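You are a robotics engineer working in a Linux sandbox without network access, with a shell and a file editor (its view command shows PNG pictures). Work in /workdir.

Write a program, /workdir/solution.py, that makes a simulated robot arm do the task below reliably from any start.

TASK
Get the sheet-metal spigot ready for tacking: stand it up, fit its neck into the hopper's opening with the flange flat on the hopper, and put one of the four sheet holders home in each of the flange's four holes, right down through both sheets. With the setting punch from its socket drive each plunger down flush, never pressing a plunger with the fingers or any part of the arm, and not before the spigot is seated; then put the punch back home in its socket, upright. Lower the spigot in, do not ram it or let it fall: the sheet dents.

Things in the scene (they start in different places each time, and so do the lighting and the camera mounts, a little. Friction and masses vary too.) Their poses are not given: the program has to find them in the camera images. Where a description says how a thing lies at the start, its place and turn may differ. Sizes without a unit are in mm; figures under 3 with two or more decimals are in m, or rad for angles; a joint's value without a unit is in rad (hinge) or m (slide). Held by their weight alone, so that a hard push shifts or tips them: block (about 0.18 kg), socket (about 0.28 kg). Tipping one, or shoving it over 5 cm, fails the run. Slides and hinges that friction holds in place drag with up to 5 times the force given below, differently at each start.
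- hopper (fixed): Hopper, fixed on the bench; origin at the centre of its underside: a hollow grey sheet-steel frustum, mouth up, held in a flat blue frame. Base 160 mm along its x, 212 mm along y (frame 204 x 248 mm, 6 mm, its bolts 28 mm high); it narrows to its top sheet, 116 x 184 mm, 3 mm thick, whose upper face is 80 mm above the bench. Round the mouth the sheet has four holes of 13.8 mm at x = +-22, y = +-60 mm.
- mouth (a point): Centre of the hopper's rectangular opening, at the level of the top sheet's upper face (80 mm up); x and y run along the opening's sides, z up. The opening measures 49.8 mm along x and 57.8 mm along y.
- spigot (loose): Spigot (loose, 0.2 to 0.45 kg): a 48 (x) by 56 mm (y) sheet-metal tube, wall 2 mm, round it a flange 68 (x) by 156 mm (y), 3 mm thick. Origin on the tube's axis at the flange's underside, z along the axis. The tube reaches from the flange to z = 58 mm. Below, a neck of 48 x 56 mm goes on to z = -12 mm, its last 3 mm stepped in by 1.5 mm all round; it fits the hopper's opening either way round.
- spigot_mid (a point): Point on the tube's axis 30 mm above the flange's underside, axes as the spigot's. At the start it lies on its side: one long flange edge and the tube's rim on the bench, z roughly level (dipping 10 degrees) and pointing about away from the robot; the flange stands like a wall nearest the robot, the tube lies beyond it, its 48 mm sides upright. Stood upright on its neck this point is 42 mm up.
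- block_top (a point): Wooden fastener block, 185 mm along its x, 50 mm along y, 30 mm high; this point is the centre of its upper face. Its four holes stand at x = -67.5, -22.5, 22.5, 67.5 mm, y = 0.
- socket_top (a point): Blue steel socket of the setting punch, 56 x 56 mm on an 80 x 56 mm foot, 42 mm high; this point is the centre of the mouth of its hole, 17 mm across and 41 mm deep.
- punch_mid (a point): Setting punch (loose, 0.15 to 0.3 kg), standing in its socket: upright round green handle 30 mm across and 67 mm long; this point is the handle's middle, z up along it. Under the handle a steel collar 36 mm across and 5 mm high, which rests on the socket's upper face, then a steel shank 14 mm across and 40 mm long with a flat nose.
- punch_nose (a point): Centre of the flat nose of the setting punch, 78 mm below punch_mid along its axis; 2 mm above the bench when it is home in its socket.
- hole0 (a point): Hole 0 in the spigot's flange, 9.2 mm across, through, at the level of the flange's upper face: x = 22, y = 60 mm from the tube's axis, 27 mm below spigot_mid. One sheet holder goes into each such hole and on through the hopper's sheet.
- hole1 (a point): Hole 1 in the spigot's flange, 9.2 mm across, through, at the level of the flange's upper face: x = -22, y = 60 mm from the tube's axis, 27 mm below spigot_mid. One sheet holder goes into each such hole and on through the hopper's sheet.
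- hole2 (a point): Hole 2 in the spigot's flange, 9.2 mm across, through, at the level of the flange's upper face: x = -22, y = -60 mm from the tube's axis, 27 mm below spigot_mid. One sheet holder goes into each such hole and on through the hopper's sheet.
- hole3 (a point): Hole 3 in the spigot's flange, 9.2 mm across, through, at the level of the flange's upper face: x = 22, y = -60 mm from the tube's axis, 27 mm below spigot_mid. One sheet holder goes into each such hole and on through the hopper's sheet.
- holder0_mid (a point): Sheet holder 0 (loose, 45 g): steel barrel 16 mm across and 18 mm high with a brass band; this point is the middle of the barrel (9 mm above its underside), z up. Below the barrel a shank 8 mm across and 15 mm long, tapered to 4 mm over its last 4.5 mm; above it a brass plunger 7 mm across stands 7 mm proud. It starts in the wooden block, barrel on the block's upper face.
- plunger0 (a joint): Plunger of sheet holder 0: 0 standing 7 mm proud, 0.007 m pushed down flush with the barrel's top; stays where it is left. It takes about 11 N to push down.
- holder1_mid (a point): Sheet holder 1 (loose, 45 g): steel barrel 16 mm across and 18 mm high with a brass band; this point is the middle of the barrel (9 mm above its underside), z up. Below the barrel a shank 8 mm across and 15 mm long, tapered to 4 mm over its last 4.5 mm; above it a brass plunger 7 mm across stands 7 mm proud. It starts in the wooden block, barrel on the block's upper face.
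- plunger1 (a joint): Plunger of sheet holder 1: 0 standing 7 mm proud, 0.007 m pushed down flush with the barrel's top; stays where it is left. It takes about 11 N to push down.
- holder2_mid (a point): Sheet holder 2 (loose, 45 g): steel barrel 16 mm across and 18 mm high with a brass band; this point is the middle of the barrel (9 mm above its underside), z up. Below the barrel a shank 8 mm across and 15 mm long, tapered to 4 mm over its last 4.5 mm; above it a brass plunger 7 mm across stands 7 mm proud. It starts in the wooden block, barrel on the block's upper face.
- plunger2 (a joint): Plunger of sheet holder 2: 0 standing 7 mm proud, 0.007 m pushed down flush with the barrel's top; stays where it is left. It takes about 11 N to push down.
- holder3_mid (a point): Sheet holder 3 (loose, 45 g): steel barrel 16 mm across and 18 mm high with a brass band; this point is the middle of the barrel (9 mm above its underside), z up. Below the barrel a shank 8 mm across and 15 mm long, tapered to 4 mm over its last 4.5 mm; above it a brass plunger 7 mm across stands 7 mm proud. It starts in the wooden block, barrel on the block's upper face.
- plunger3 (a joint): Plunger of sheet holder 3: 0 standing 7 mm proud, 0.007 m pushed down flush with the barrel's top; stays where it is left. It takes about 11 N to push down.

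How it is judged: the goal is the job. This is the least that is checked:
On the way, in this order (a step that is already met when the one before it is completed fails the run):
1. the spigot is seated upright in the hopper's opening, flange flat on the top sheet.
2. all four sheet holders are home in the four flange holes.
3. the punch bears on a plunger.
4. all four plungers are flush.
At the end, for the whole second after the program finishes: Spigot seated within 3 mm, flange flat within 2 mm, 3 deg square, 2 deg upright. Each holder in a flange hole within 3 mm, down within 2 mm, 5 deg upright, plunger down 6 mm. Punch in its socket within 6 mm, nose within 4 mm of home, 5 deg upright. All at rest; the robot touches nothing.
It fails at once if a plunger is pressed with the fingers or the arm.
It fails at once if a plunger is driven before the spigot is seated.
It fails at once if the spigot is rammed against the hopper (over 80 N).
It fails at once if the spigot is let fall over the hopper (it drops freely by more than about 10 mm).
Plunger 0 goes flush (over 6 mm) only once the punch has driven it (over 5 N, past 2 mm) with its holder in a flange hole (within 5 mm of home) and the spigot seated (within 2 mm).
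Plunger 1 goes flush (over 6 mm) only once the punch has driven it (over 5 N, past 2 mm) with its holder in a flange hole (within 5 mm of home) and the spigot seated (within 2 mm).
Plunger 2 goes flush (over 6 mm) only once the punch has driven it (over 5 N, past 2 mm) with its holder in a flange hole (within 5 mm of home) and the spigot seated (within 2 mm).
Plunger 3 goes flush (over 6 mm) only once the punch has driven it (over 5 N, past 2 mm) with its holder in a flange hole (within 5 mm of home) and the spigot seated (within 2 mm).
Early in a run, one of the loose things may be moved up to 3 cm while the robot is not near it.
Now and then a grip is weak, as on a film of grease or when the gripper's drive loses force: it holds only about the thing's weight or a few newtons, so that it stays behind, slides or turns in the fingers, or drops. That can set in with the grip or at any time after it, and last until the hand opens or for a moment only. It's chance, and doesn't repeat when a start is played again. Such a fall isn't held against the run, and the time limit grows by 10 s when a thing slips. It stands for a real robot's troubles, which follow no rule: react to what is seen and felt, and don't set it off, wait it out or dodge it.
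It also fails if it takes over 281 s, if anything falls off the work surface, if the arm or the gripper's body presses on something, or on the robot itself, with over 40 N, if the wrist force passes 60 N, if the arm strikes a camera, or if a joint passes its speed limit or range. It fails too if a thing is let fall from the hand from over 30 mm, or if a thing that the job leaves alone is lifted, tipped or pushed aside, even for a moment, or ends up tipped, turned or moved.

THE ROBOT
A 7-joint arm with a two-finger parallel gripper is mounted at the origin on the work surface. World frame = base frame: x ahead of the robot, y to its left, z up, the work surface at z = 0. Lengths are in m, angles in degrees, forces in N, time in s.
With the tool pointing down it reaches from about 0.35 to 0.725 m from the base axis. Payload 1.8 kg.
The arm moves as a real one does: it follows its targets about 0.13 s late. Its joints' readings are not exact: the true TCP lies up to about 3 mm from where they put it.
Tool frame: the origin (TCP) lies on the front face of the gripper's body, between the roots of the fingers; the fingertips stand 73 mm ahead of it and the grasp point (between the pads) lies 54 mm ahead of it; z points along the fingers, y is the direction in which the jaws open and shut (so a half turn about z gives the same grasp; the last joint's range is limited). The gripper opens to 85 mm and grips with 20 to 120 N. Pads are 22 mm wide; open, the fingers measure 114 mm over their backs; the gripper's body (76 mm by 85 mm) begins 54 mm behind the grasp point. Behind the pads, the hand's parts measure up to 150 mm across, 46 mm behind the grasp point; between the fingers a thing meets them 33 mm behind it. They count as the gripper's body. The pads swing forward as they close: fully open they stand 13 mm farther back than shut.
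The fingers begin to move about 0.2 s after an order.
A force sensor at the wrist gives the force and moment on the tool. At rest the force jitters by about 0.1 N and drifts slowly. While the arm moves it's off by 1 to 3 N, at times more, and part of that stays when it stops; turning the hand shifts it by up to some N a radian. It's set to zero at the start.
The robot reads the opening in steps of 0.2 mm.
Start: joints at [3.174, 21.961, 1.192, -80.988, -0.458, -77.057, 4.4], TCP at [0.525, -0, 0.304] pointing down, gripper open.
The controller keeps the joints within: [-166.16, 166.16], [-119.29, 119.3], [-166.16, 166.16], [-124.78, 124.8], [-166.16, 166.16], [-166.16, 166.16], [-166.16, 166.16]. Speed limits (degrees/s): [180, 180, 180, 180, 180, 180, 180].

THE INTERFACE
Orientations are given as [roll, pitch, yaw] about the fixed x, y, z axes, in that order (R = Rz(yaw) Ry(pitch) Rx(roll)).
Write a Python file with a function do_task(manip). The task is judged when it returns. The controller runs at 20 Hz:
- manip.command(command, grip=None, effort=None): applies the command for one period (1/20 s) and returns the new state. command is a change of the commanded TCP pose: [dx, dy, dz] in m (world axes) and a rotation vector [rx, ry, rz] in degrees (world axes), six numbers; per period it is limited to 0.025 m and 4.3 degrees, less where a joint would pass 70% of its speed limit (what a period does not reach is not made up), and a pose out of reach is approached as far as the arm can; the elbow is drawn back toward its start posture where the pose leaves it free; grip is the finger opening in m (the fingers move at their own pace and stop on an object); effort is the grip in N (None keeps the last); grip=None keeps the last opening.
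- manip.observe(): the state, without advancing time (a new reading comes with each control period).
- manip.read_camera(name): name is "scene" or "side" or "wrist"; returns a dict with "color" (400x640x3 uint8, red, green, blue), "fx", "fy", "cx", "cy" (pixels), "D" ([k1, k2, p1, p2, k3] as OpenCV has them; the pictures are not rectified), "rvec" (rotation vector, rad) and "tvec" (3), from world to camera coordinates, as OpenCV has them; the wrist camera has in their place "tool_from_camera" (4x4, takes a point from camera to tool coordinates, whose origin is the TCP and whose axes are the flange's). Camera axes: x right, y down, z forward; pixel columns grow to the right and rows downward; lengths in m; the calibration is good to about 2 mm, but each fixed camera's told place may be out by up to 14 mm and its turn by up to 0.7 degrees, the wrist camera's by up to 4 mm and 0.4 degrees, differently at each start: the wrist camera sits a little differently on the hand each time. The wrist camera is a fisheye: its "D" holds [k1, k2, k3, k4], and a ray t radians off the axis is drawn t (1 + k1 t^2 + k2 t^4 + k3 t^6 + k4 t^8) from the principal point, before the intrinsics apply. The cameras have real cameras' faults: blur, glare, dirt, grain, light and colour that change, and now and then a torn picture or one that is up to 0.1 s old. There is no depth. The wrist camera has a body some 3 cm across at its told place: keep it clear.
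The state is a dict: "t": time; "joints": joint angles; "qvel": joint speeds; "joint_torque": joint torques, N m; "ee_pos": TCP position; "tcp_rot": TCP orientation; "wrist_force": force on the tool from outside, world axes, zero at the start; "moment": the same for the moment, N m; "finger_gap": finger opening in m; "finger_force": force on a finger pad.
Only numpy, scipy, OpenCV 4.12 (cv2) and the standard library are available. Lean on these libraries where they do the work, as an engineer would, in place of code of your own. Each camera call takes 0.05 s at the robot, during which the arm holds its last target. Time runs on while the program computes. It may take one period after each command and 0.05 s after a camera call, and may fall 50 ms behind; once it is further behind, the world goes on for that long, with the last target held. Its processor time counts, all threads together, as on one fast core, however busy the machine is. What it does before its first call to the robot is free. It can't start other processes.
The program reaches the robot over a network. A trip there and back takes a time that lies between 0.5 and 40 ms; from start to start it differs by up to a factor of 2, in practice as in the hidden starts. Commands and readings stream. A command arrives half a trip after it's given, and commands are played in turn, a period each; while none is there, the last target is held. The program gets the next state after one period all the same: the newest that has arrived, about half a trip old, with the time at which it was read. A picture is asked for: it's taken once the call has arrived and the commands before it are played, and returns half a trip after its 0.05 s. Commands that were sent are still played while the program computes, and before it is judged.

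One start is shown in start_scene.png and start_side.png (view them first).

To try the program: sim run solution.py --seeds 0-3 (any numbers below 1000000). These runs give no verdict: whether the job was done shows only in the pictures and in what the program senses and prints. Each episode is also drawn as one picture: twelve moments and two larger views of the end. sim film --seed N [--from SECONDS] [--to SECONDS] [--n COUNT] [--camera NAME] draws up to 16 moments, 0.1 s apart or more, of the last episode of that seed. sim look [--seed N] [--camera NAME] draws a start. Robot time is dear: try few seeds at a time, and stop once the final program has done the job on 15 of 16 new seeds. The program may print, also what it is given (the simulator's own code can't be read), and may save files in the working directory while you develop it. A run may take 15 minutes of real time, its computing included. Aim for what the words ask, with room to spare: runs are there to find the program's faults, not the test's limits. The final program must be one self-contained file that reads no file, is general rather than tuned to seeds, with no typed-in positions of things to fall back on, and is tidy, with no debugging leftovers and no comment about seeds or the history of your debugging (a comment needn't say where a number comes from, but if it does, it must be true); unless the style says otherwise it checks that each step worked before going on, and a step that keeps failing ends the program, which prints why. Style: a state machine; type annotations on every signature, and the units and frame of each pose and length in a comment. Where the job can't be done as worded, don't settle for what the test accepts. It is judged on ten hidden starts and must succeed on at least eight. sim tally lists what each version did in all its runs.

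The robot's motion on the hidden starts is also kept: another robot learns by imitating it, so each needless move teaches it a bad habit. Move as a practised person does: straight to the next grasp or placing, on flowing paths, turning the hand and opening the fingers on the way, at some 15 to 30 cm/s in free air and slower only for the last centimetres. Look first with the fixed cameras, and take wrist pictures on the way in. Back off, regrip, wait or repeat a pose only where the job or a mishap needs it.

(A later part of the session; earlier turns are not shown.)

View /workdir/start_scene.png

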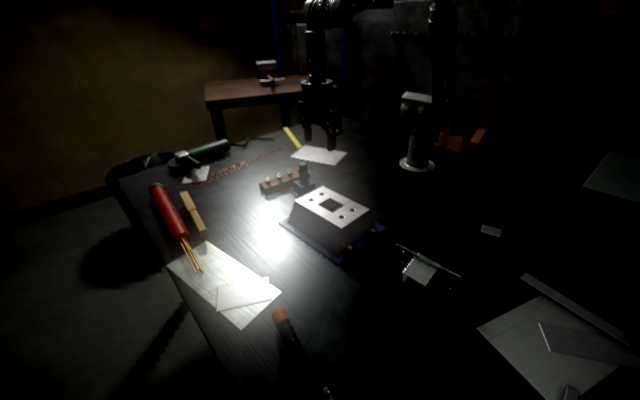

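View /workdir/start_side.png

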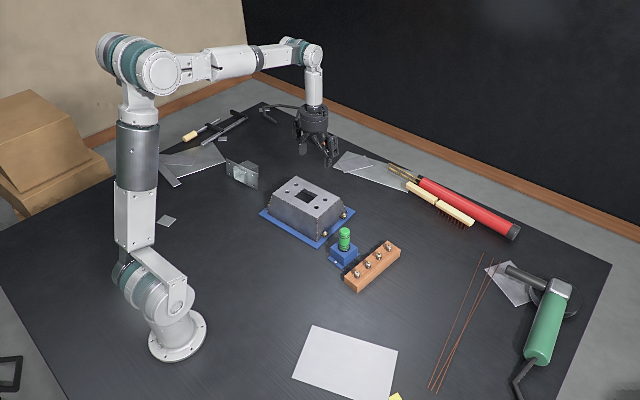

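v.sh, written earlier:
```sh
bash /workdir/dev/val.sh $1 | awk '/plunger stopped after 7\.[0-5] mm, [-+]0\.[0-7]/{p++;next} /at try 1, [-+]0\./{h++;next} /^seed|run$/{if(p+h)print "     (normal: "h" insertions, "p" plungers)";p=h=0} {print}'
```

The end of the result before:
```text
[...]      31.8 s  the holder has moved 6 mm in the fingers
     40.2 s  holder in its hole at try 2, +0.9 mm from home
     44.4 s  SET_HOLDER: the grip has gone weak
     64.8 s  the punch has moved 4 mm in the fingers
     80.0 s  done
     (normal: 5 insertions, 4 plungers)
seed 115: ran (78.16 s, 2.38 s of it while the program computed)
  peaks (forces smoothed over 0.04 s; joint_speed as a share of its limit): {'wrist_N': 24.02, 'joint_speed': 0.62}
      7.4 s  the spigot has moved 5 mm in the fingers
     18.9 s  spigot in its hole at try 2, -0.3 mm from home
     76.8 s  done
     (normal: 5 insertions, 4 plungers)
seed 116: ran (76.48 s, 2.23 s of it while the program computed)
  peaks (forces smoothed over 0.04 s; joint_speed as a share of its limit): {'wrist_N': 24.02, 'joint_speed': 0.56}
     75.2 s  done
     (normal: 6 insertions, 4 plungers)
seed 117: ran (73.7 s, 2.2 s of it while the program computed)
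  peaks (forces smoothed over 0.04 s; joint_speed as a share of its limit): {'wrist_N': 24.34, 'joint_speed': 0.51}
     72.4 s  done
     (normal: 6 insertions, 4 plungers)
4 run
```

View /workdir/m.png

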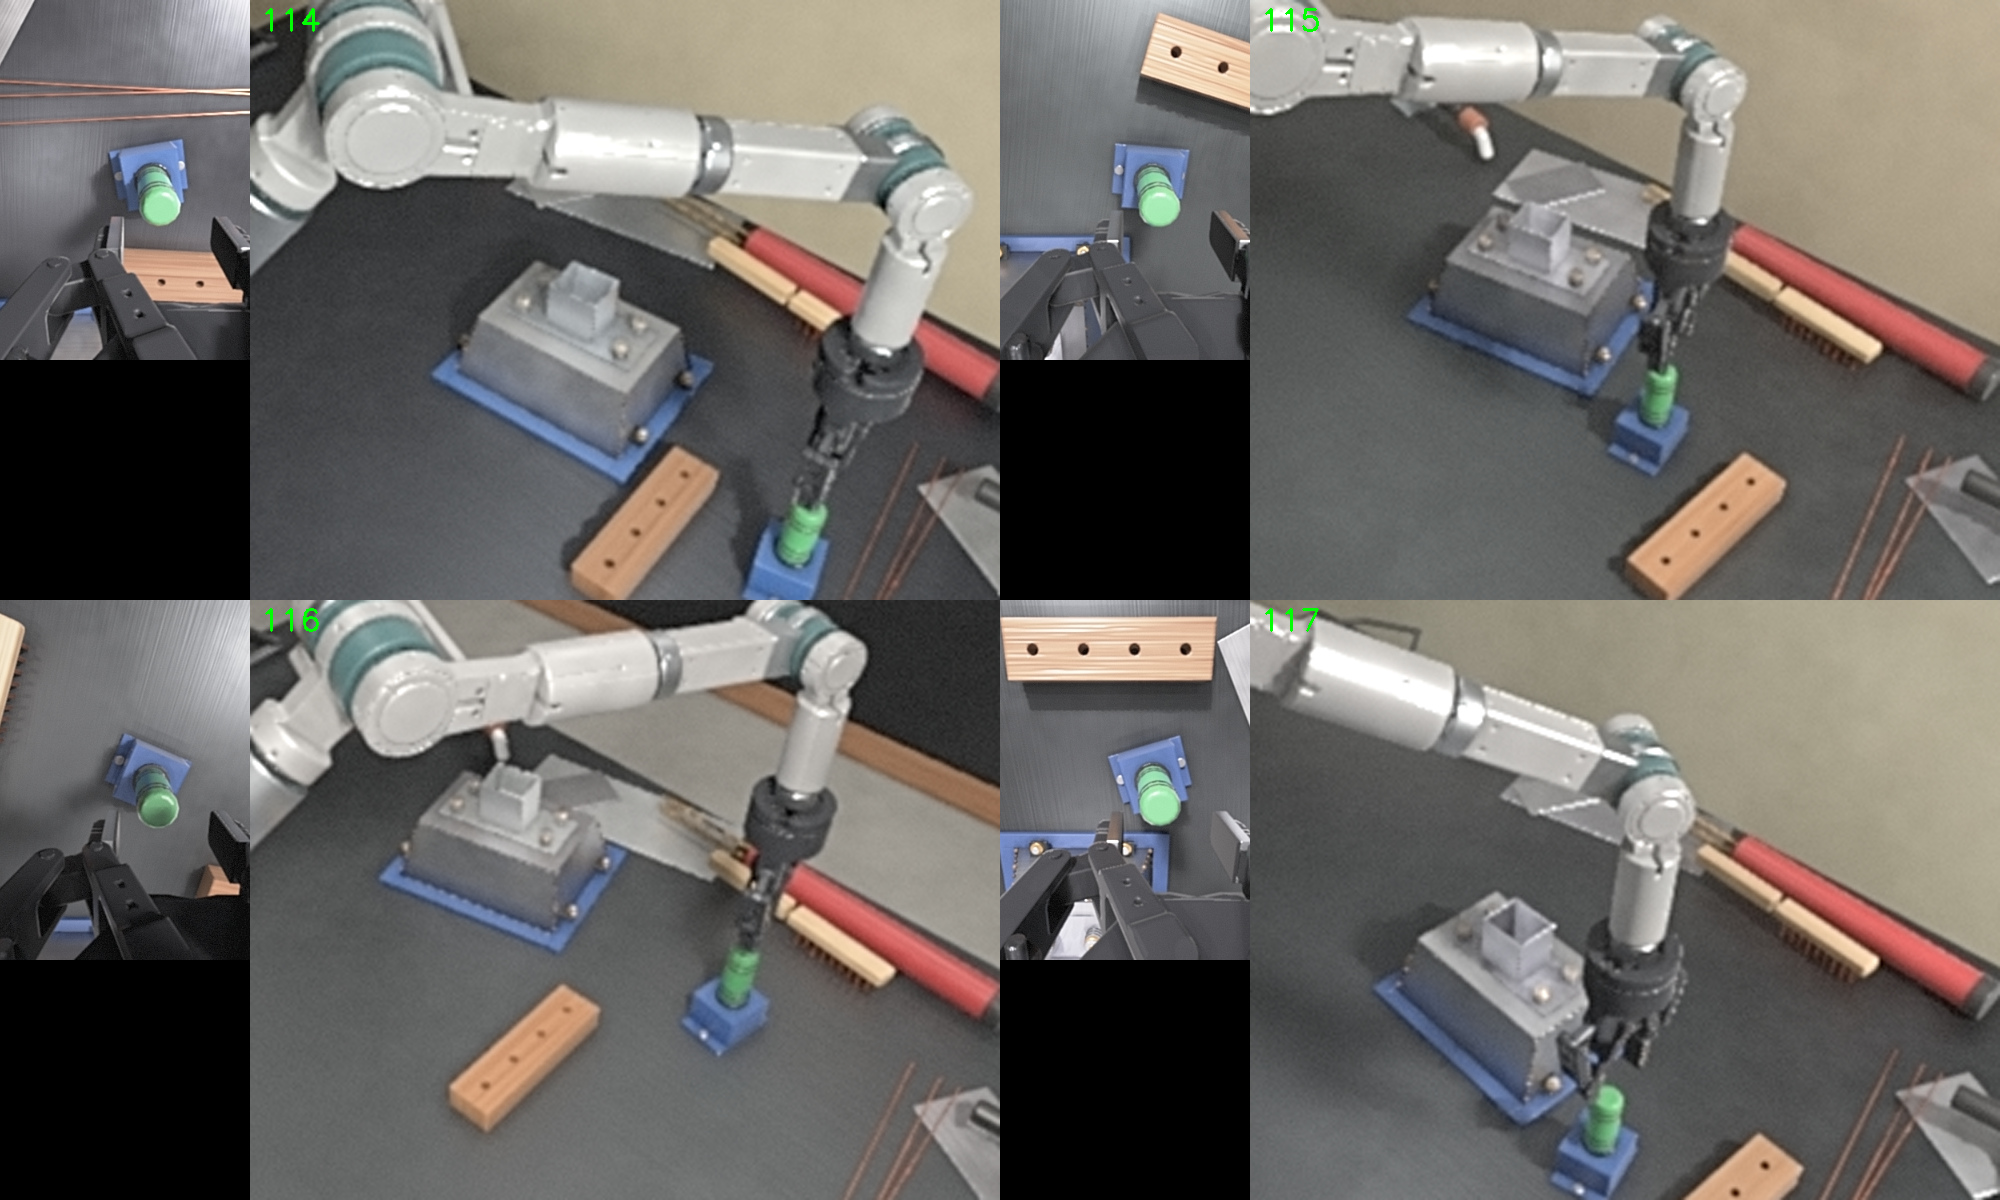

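```bash
cd /workdir; bash dev/v.sh 118-121
```

View /workdir/m.png

```text
seed 118: ran (73.87 s, 2.23 s of it while the program computed)
  peaks (forces smoothed over 0.04 s; joint_speed as a share of its limit): {'wrist_N': 22.79, 'joint_speed': 0.66}
     72.5 s  done
     (normal: 6 insertions, 4 plungers)
seed 119: ran (76.52 s, 2.29 s of it while the program computed)
  peaks (forces smoothed over 0.04 s; joint_speed as a share of its limit): {'wrist_N': 23.02, 'joint_speed': 0.52}
     11.0 s  SEAT_SPIGOT: the grip has gone weak
     75.2 s  done
     (normal: 6 insertions, 4 plungers)
seed 120: ran (73.9 s, 2.33 s of it while the program computed)
  peaks (forces smoothed over 0.04 s; joint_speed as a share of its limit): {'wrist_N': 22.64, 'joint_speed': 0.56}
     42.4 s  the holder has moved 6 mm in the fingers
     60.4 s  the punch has moved 6 mm in the fingers
     72.6 s  done
     (normal: 6 insertions, 4 plungers)
seed 121: ran (74.61 s, 2.29 s of it while the program computed)
  peaks (forces smoothed over 0.04 s; joint_speed as a share of its limit): {'wrist_N': 23.48, 'joint_speed': 0.5}
     73.3 s  done
     (normal: 6 insertions, 4 plungers)
4 run
```

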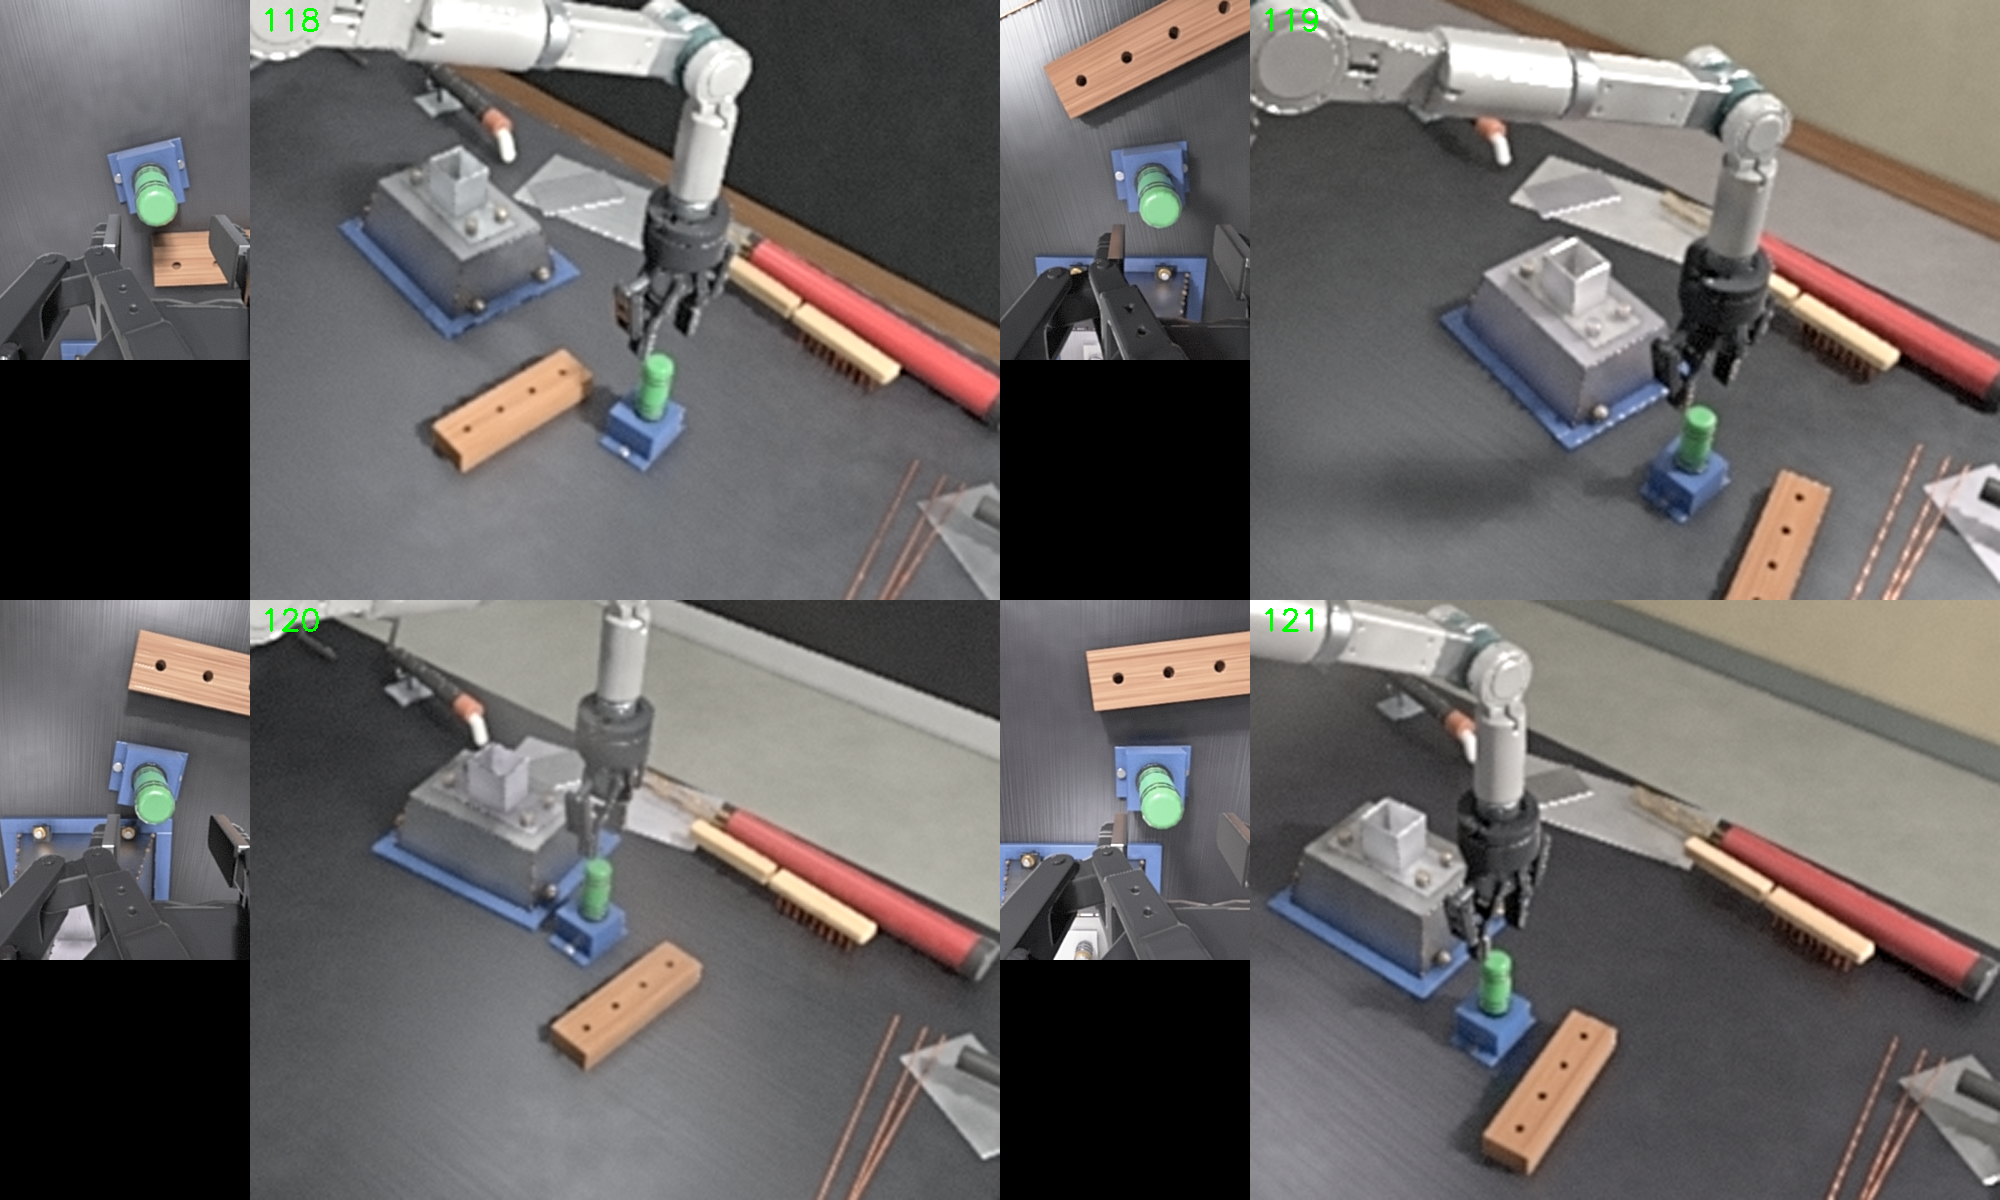

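```bash
cd /workdir; bash dev/v.sh 122-125
```

View /workdir/m.png

```text
seed 122: ran (74.91 s, 2.36 s of it while the program computed)
  peaks (forces smoothed over 0.04 s; joint_speed as a share of its limit): {'wrist_N': 22.79, 'joint_speed': 0.42}
     26.5 s  the holder has moved 5 mm in the fingers
     73.6 s  done
     (normal: 6 insertions, 4 plungers)
seed 123: ran (72.18 s, 2.19 s of it while the program computed)
  peaks (forces smoothed over 0.04 s; joint_speed as a share of its limit): {'wrist_N': 23.26, 'joint_speed': 0.53}
     40.9 s  holder in its hole at try 1, -5.7 mm from home
     70.9 s  done
     (normal: 5 insertions, 4 plungers)
seed 124: ran (71.62 s, 2.23 s of it while the program computed)
  peaks (forces smoothed over 0.04 s; joint_speed as a share of its limit): {'wrist_N': 24.3, 'joint_speed': 0.56}
     70.3 s  done
     (normal: 6 insertions, 4 plungers)
seed 125: ran (74.79 s, 2.16 s of it while the program computed)
  peaks (forces smoothed over 0.04 s; joint_speed as a share of its limit): {'wrist_N': 23.6, 'joint_speed': 0.53}
     73.5 s  done
     (normal: 6 insertions, 4 plungers)
4 run
```

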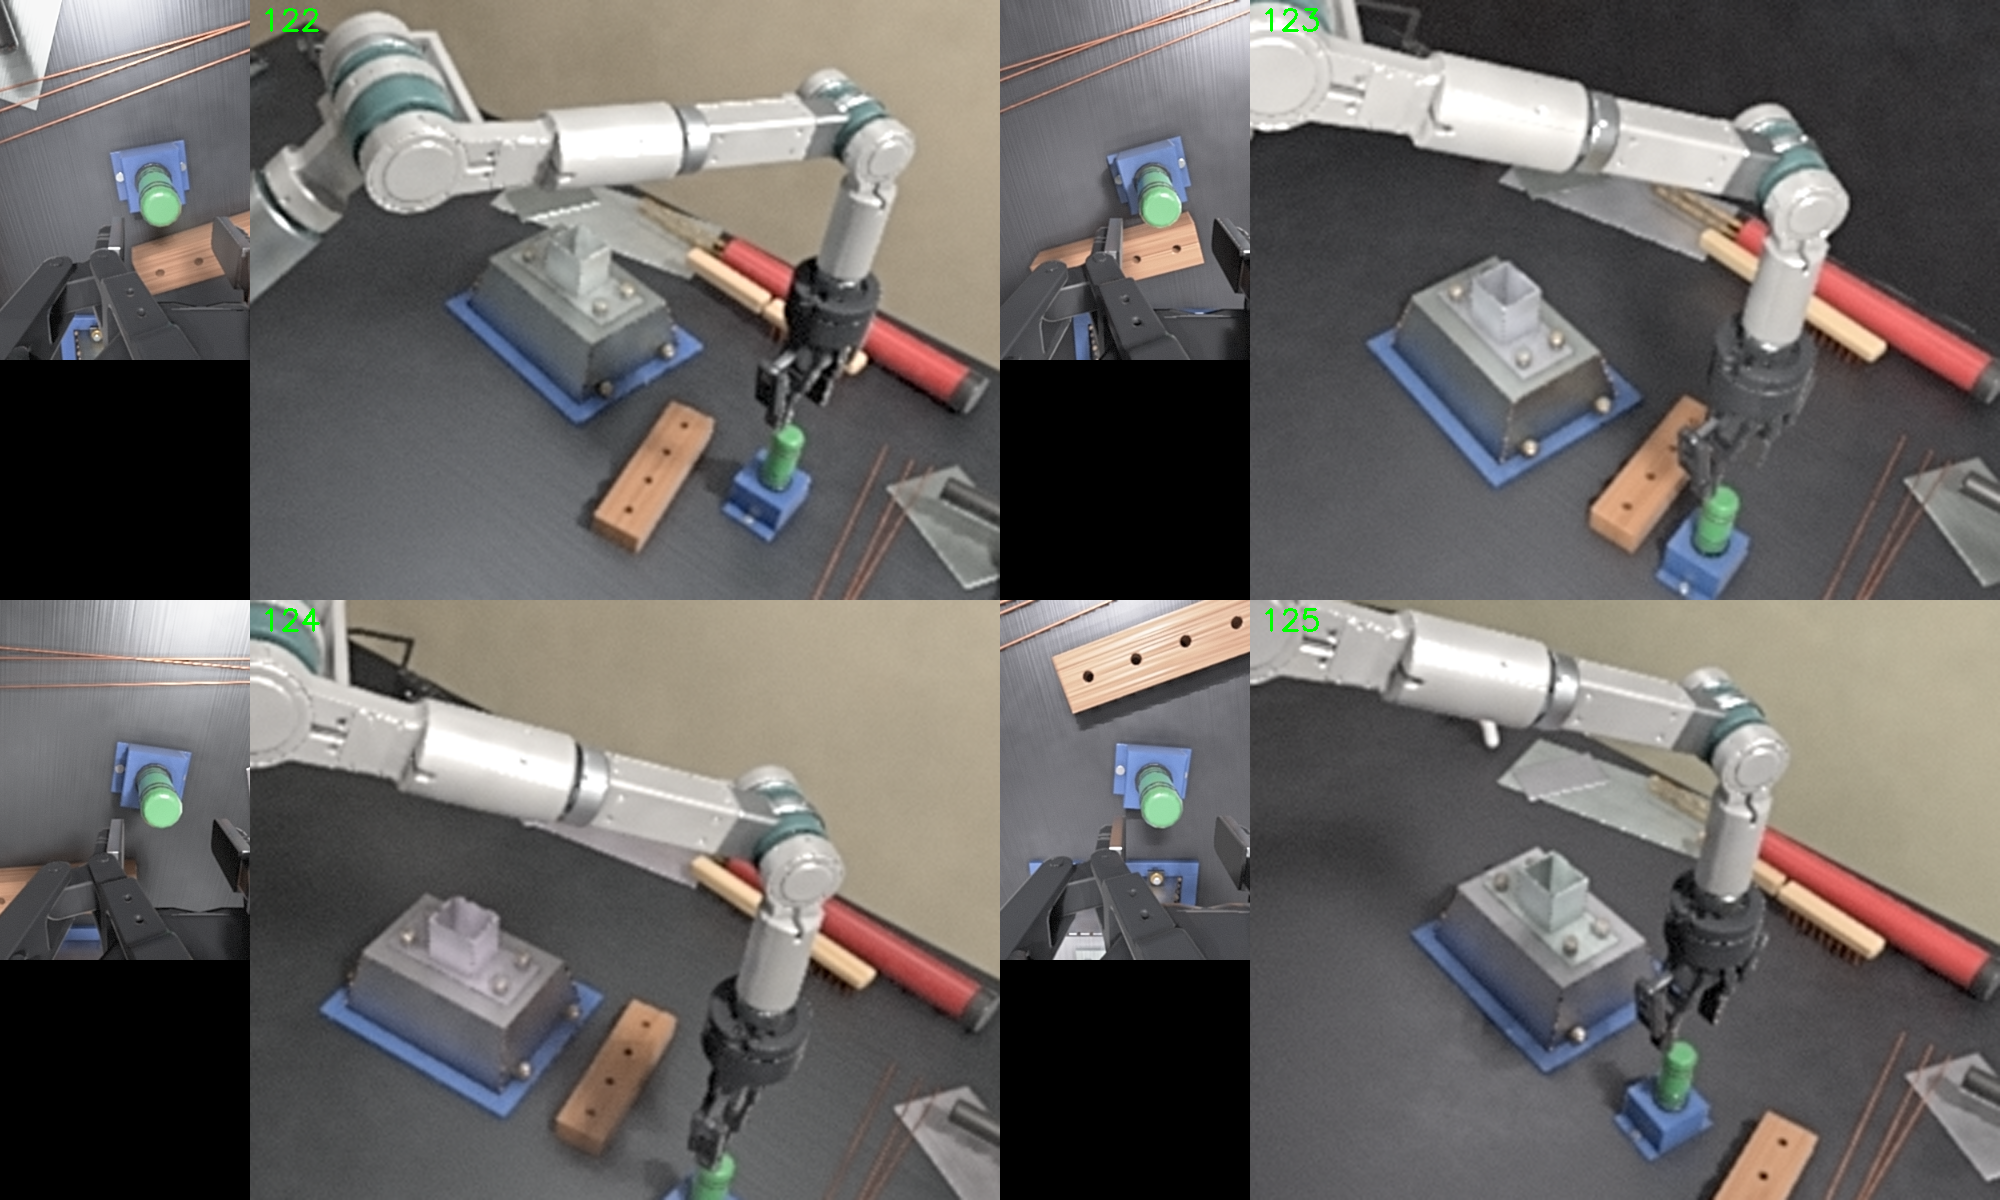

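```bash
cd /workdir; bash dev/v.sh 126-129
```

View /workdir/m.png

```text
seed 126: ran (74.48 s, 2.27 s of it while the program computed)
  peaks (forces smoothed over 0.04 s; joint_speed as a share of its limit): {'wrist_N': 21.8, 'joint_speed': 0.64}
     73.2 s  done
     (normal: 6 insertions, 4 plungers)
seed 127: ran (76.15 s, 2.12 s of it while the program computed)
  peaks (forces smoothed over 0.04 s; joint_speed as a share of its limit): {'wrist_N': 23.6, 'joint_speed': 0.55}
     62.3 s  the punch has moved 2 mm in the fingers
     74.8 s  done
     (normal: 6 insertions, 4 plungers)
seed 128: ran (74.29 s, 2.25 s of it while the program computed)
  peaks (forces smoothed over 0.04 s; joint_speed as a share of its limit): {'wrist_N': 22.89, 'joint_speed': 0.53}
     73.0 s  done
     (normal: 6 insertions, 4 plungers)
seed 129: ran (84.98 s, 2.37 s of it while the program computed)
  peaks (forces smoothed over 0.04 s; joint_speed as a share of its limit): {'wrist_N': 21.06, 'joint_speed': 0.53}
     55.9 s  the punch has moved 1 mm in the fingers
     57.3 s  the punch has moved 3 mm in the fingers
     65.2 s  DRIVE_PLUNGER: the grip has gone weak
     69.8 s  plunger stopped after 0.5 mm, -0.8 mm from flush
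     83.7 s  done
     (normal: 7 insertions, 3 plungers)
4 run
```

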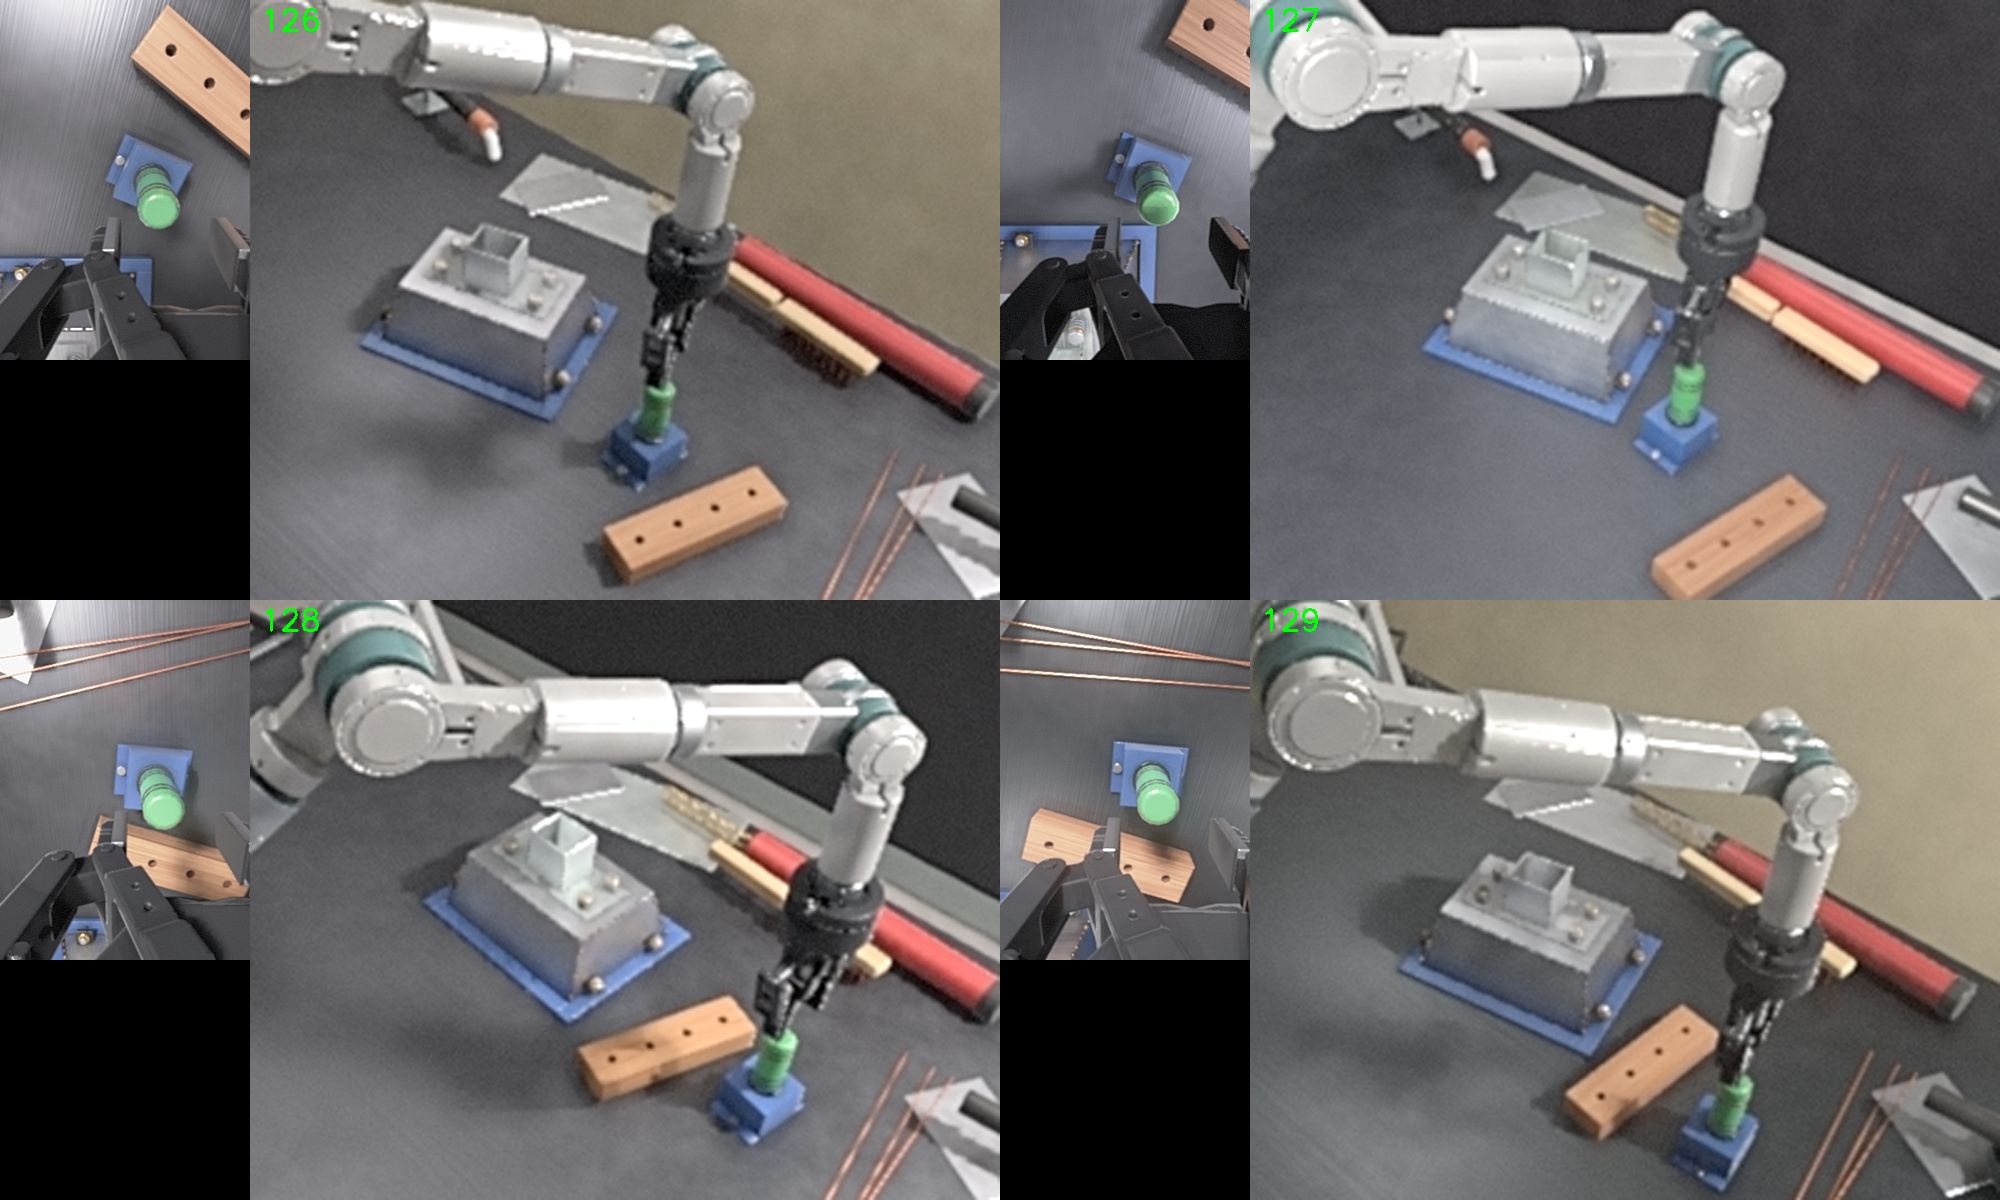

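```bash
cd /workdir; grep -A20 "^seed 129: ran" dev/val_out.txt | cut -c1-120; sim film --seed 129 --from 78.4 --to 80.0 --n 9 --camera wrist; sim tally | tail -30; wc -l solution.py; grep -n "print(\|seed\|open(\"\|pickle\|show(" solution.py; python3 - <<'P'
import ast,re
s=open('/workdir/solution.py').read();t=ast.parse(s)
for n in ast.walk(t):
    if isinstance(n,ast.FunctionDef):
        if n.returns is None or any(a.annotation is None and a.arg!='self' for a in n.args.args): print('unannotated',n.name)
        if len(re.findall(r'\b'+n.name+r'\b',s))<2 and n.name.upper() not in s and n.name!='do_task': print('unused',n.name)
for n in t.body:
    names=[a.asname or a.name for a in n.names] if isinstance(n,(ast.Import,ast.ImportFrom)) else [x.id for tg in n.targets for x in ast.walk(tg) if isinstance(x,ast.Name)] if isinstance(n,ast.Assign) else []
    for k in names:
        if len(re.findall(r'\b'+k+r'\b',s))<2: print('unused name',k)
P
```

```text
seed 129: ran (84.98 s, 2.37 s of it while the program computed)
  peaks (forces smoothed over 0.04 s; joint_speed as a share of its limit): {'wrist_N': 21.06, 'joint_speed': 0.53}
  printed:
     16.2 s  spigot in its hole at try 1, +0.1 mm from home
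     24.9 s  holder in its hole at try 1, -0.2 mm from home
     32.7 s  holder in its hole at try 1, -0.2 mm from home
     40.6 s  holder in its hole at try 1, -0.0 mm from home
     48.7 s  holder in its hole at try 1, -0.0 mm from home
     55.9 s  the punch has moved 1 mm in the fingers
     57.3 s  the punch has moved 3 mm in the fingers
     61.7 s  punch in its hole at try 1, -0.5 mm from home
     65.2 s  DRIVE_PLUNGER: the grip has gone weak
     69.8 s  plunger stopped after 0.5 mm, -0.8 mm from flush
     72.4 s  plunger stopped after 7.2 mm, -0.7 mm from flush
     75.4 s  plunger stopped after 7.3 mm, -0.5 mm from flush
     78.0 s  plunger stopped after 7.3 mm, -0.7 mm from flush
     82.6 s  punch in its hole at try 1, -0.6 mm from home
     83.7 s  done
seed 126 drawn, picture: /workdir/pics/film_102_126.png
seed 127 drawn, picture: /workdir/pics/film_102_127.png
seed 128 drawn, picture: /workdir/pics/film_102_128.png
picture: /workdir/pics/part_4_129.png
versions 1-20: 53 runs
version 21, dev/trial.py: 1 runs, on seeds 12; peak wrist force 39 N, highest fall 19 mm, largest shift of a thing to be left alone 6 mm
version 22, dev/trial.py: 1 runs, on seeds 13; peak wrist force 12 N, highest fall 0 mm, largest shift of a thing to be left alone 0 mm
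version 23, solution.py: 10 runs, on seeds 100-109; peak wrist force 24 N, highest fall 0 mm, largest shift of a thing to be left alone 11 mm
version 24, dev/trial.py: 3 runs, on seeds 104-106; peak wrist force 12 N, highest fall 0 mm, largest shift of a thing to be left alone 0 mm
version 25, dev/trial.py: 3 runs, on seeds 104-106; peak wrist force 9 N, highest fall 0 mm, largest shift of a thing to be left alone 0 mm
version 26, dev/trial.py: 3 runs, on seeds 5,105-106; peak wrist force 14 N, highest fall 0 mm, largest shift of a thing to be left alone 0 mm
version 27, dev/trial.py: 3 runs, on seeds 5,105-106; peak wrist force 12 N, highest fall 0 mm, largest shift of a thing to be left alone 0 mm
version 28, dev/trial.py: 3 runs, on seeds 5,105-106; peak wrist force 9 N, highest fall 0 mm, largest shift of a thing to be left alone 0 mm
version 29, dev/trial.py: 1 runs, on seeds 106; peak wrist force 21 N, highest fall 0 mm, largest shift of a thing to be left alone 9 mm
version 30, solution.py: 4 runs, on seeds 110-113; peak wrist force 27 N, highest fall 0 mm, largest shift of a thing to be left alone 7 mm
version 31, dev/trial.py: 1 runs, on seeds 113; peak wrist force 13 N, highest fall 0 mm, largest shift of a thing to be left alone 2 mm
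version 32, solution.py as it stands: 16 runs, on seeds 114-129; peak wrist force 24 N, highest fall 0 mm, largest shift of a thing to be left alone 12 mm
1973 solution.py
1210:        print(f"{self.arm.state['t']:5.1f} s  {text}")
unused name annotations
```

View /workdir/pics/part_4_129.png

```bash
cd /workdir; sim tally --help 2>&1 | head; sim tally | head -5; sed -n '/VERSION C/,$p' dev/val_all.txt | grep -c "gone weak"; sed -n '/VERSION C/,$p' dev/val_all.txt | grep -c "has moved"
```

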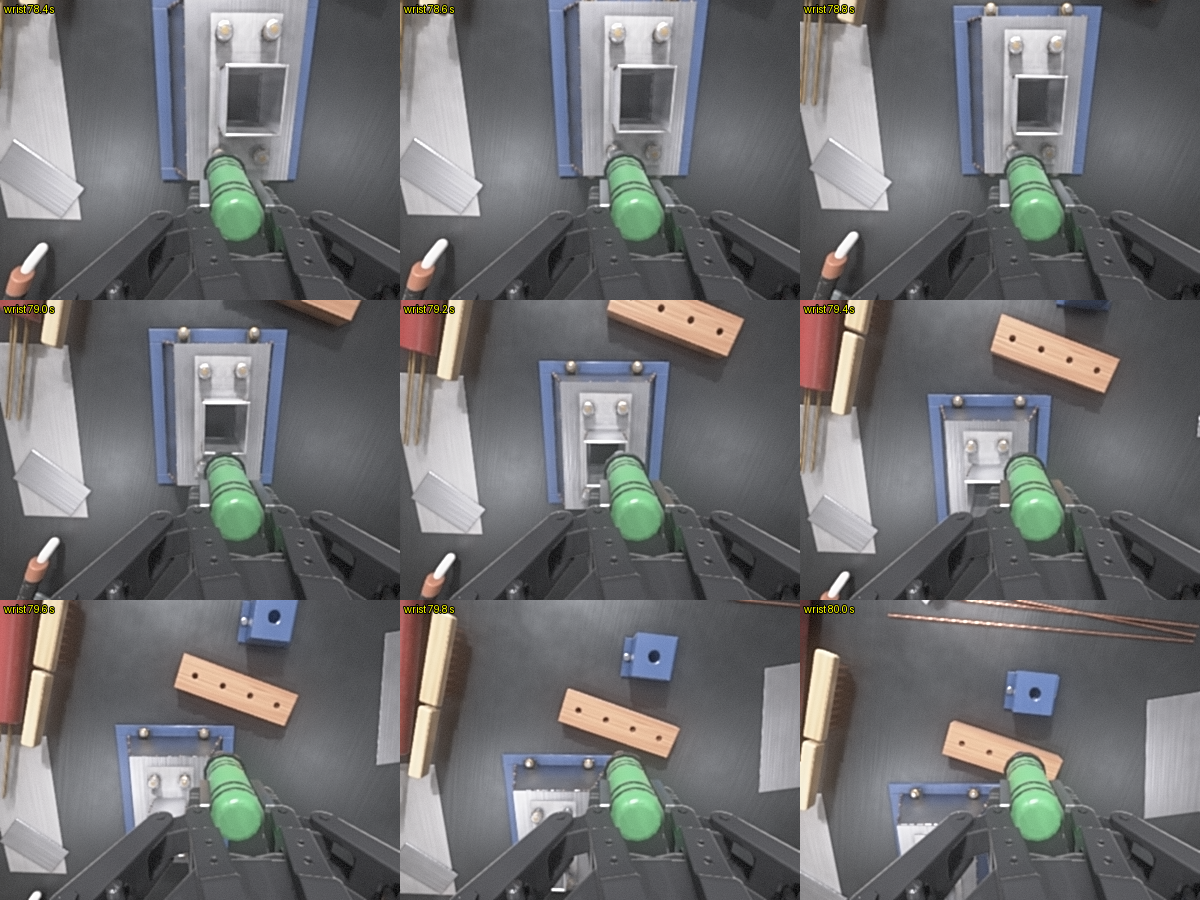

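```text
usage: sim tally [-h] [program]

positional arguments:
  program

options:
  -h, --help  show this help message and exit
versions 1-20: 53 runs
version 21, dev/trial.py: 1 runs, on seeds 12; peak wrist force 39 N, highest fall 19 mm, largest shift of a thing to be left alone 6 mm
version 22, dev/trial.py: 1 runs, on seeds 13; peak wrist force 12 N, highest fall 0 mm, largest shift of a thing to be left alone 0 mm
version 23, solution.py: 10 runs, on seeds 100-109; peak wrist force 24 N, highest fall 0 mm, largest shift of a thing to be left alone 11 mm
version 24, dev/trial.py: 3 runs, on seeds 104-106; peak wrist force 12 N, highest fall 0 mm, largest shift of a thing to be left alone 0 mm
3
9
```

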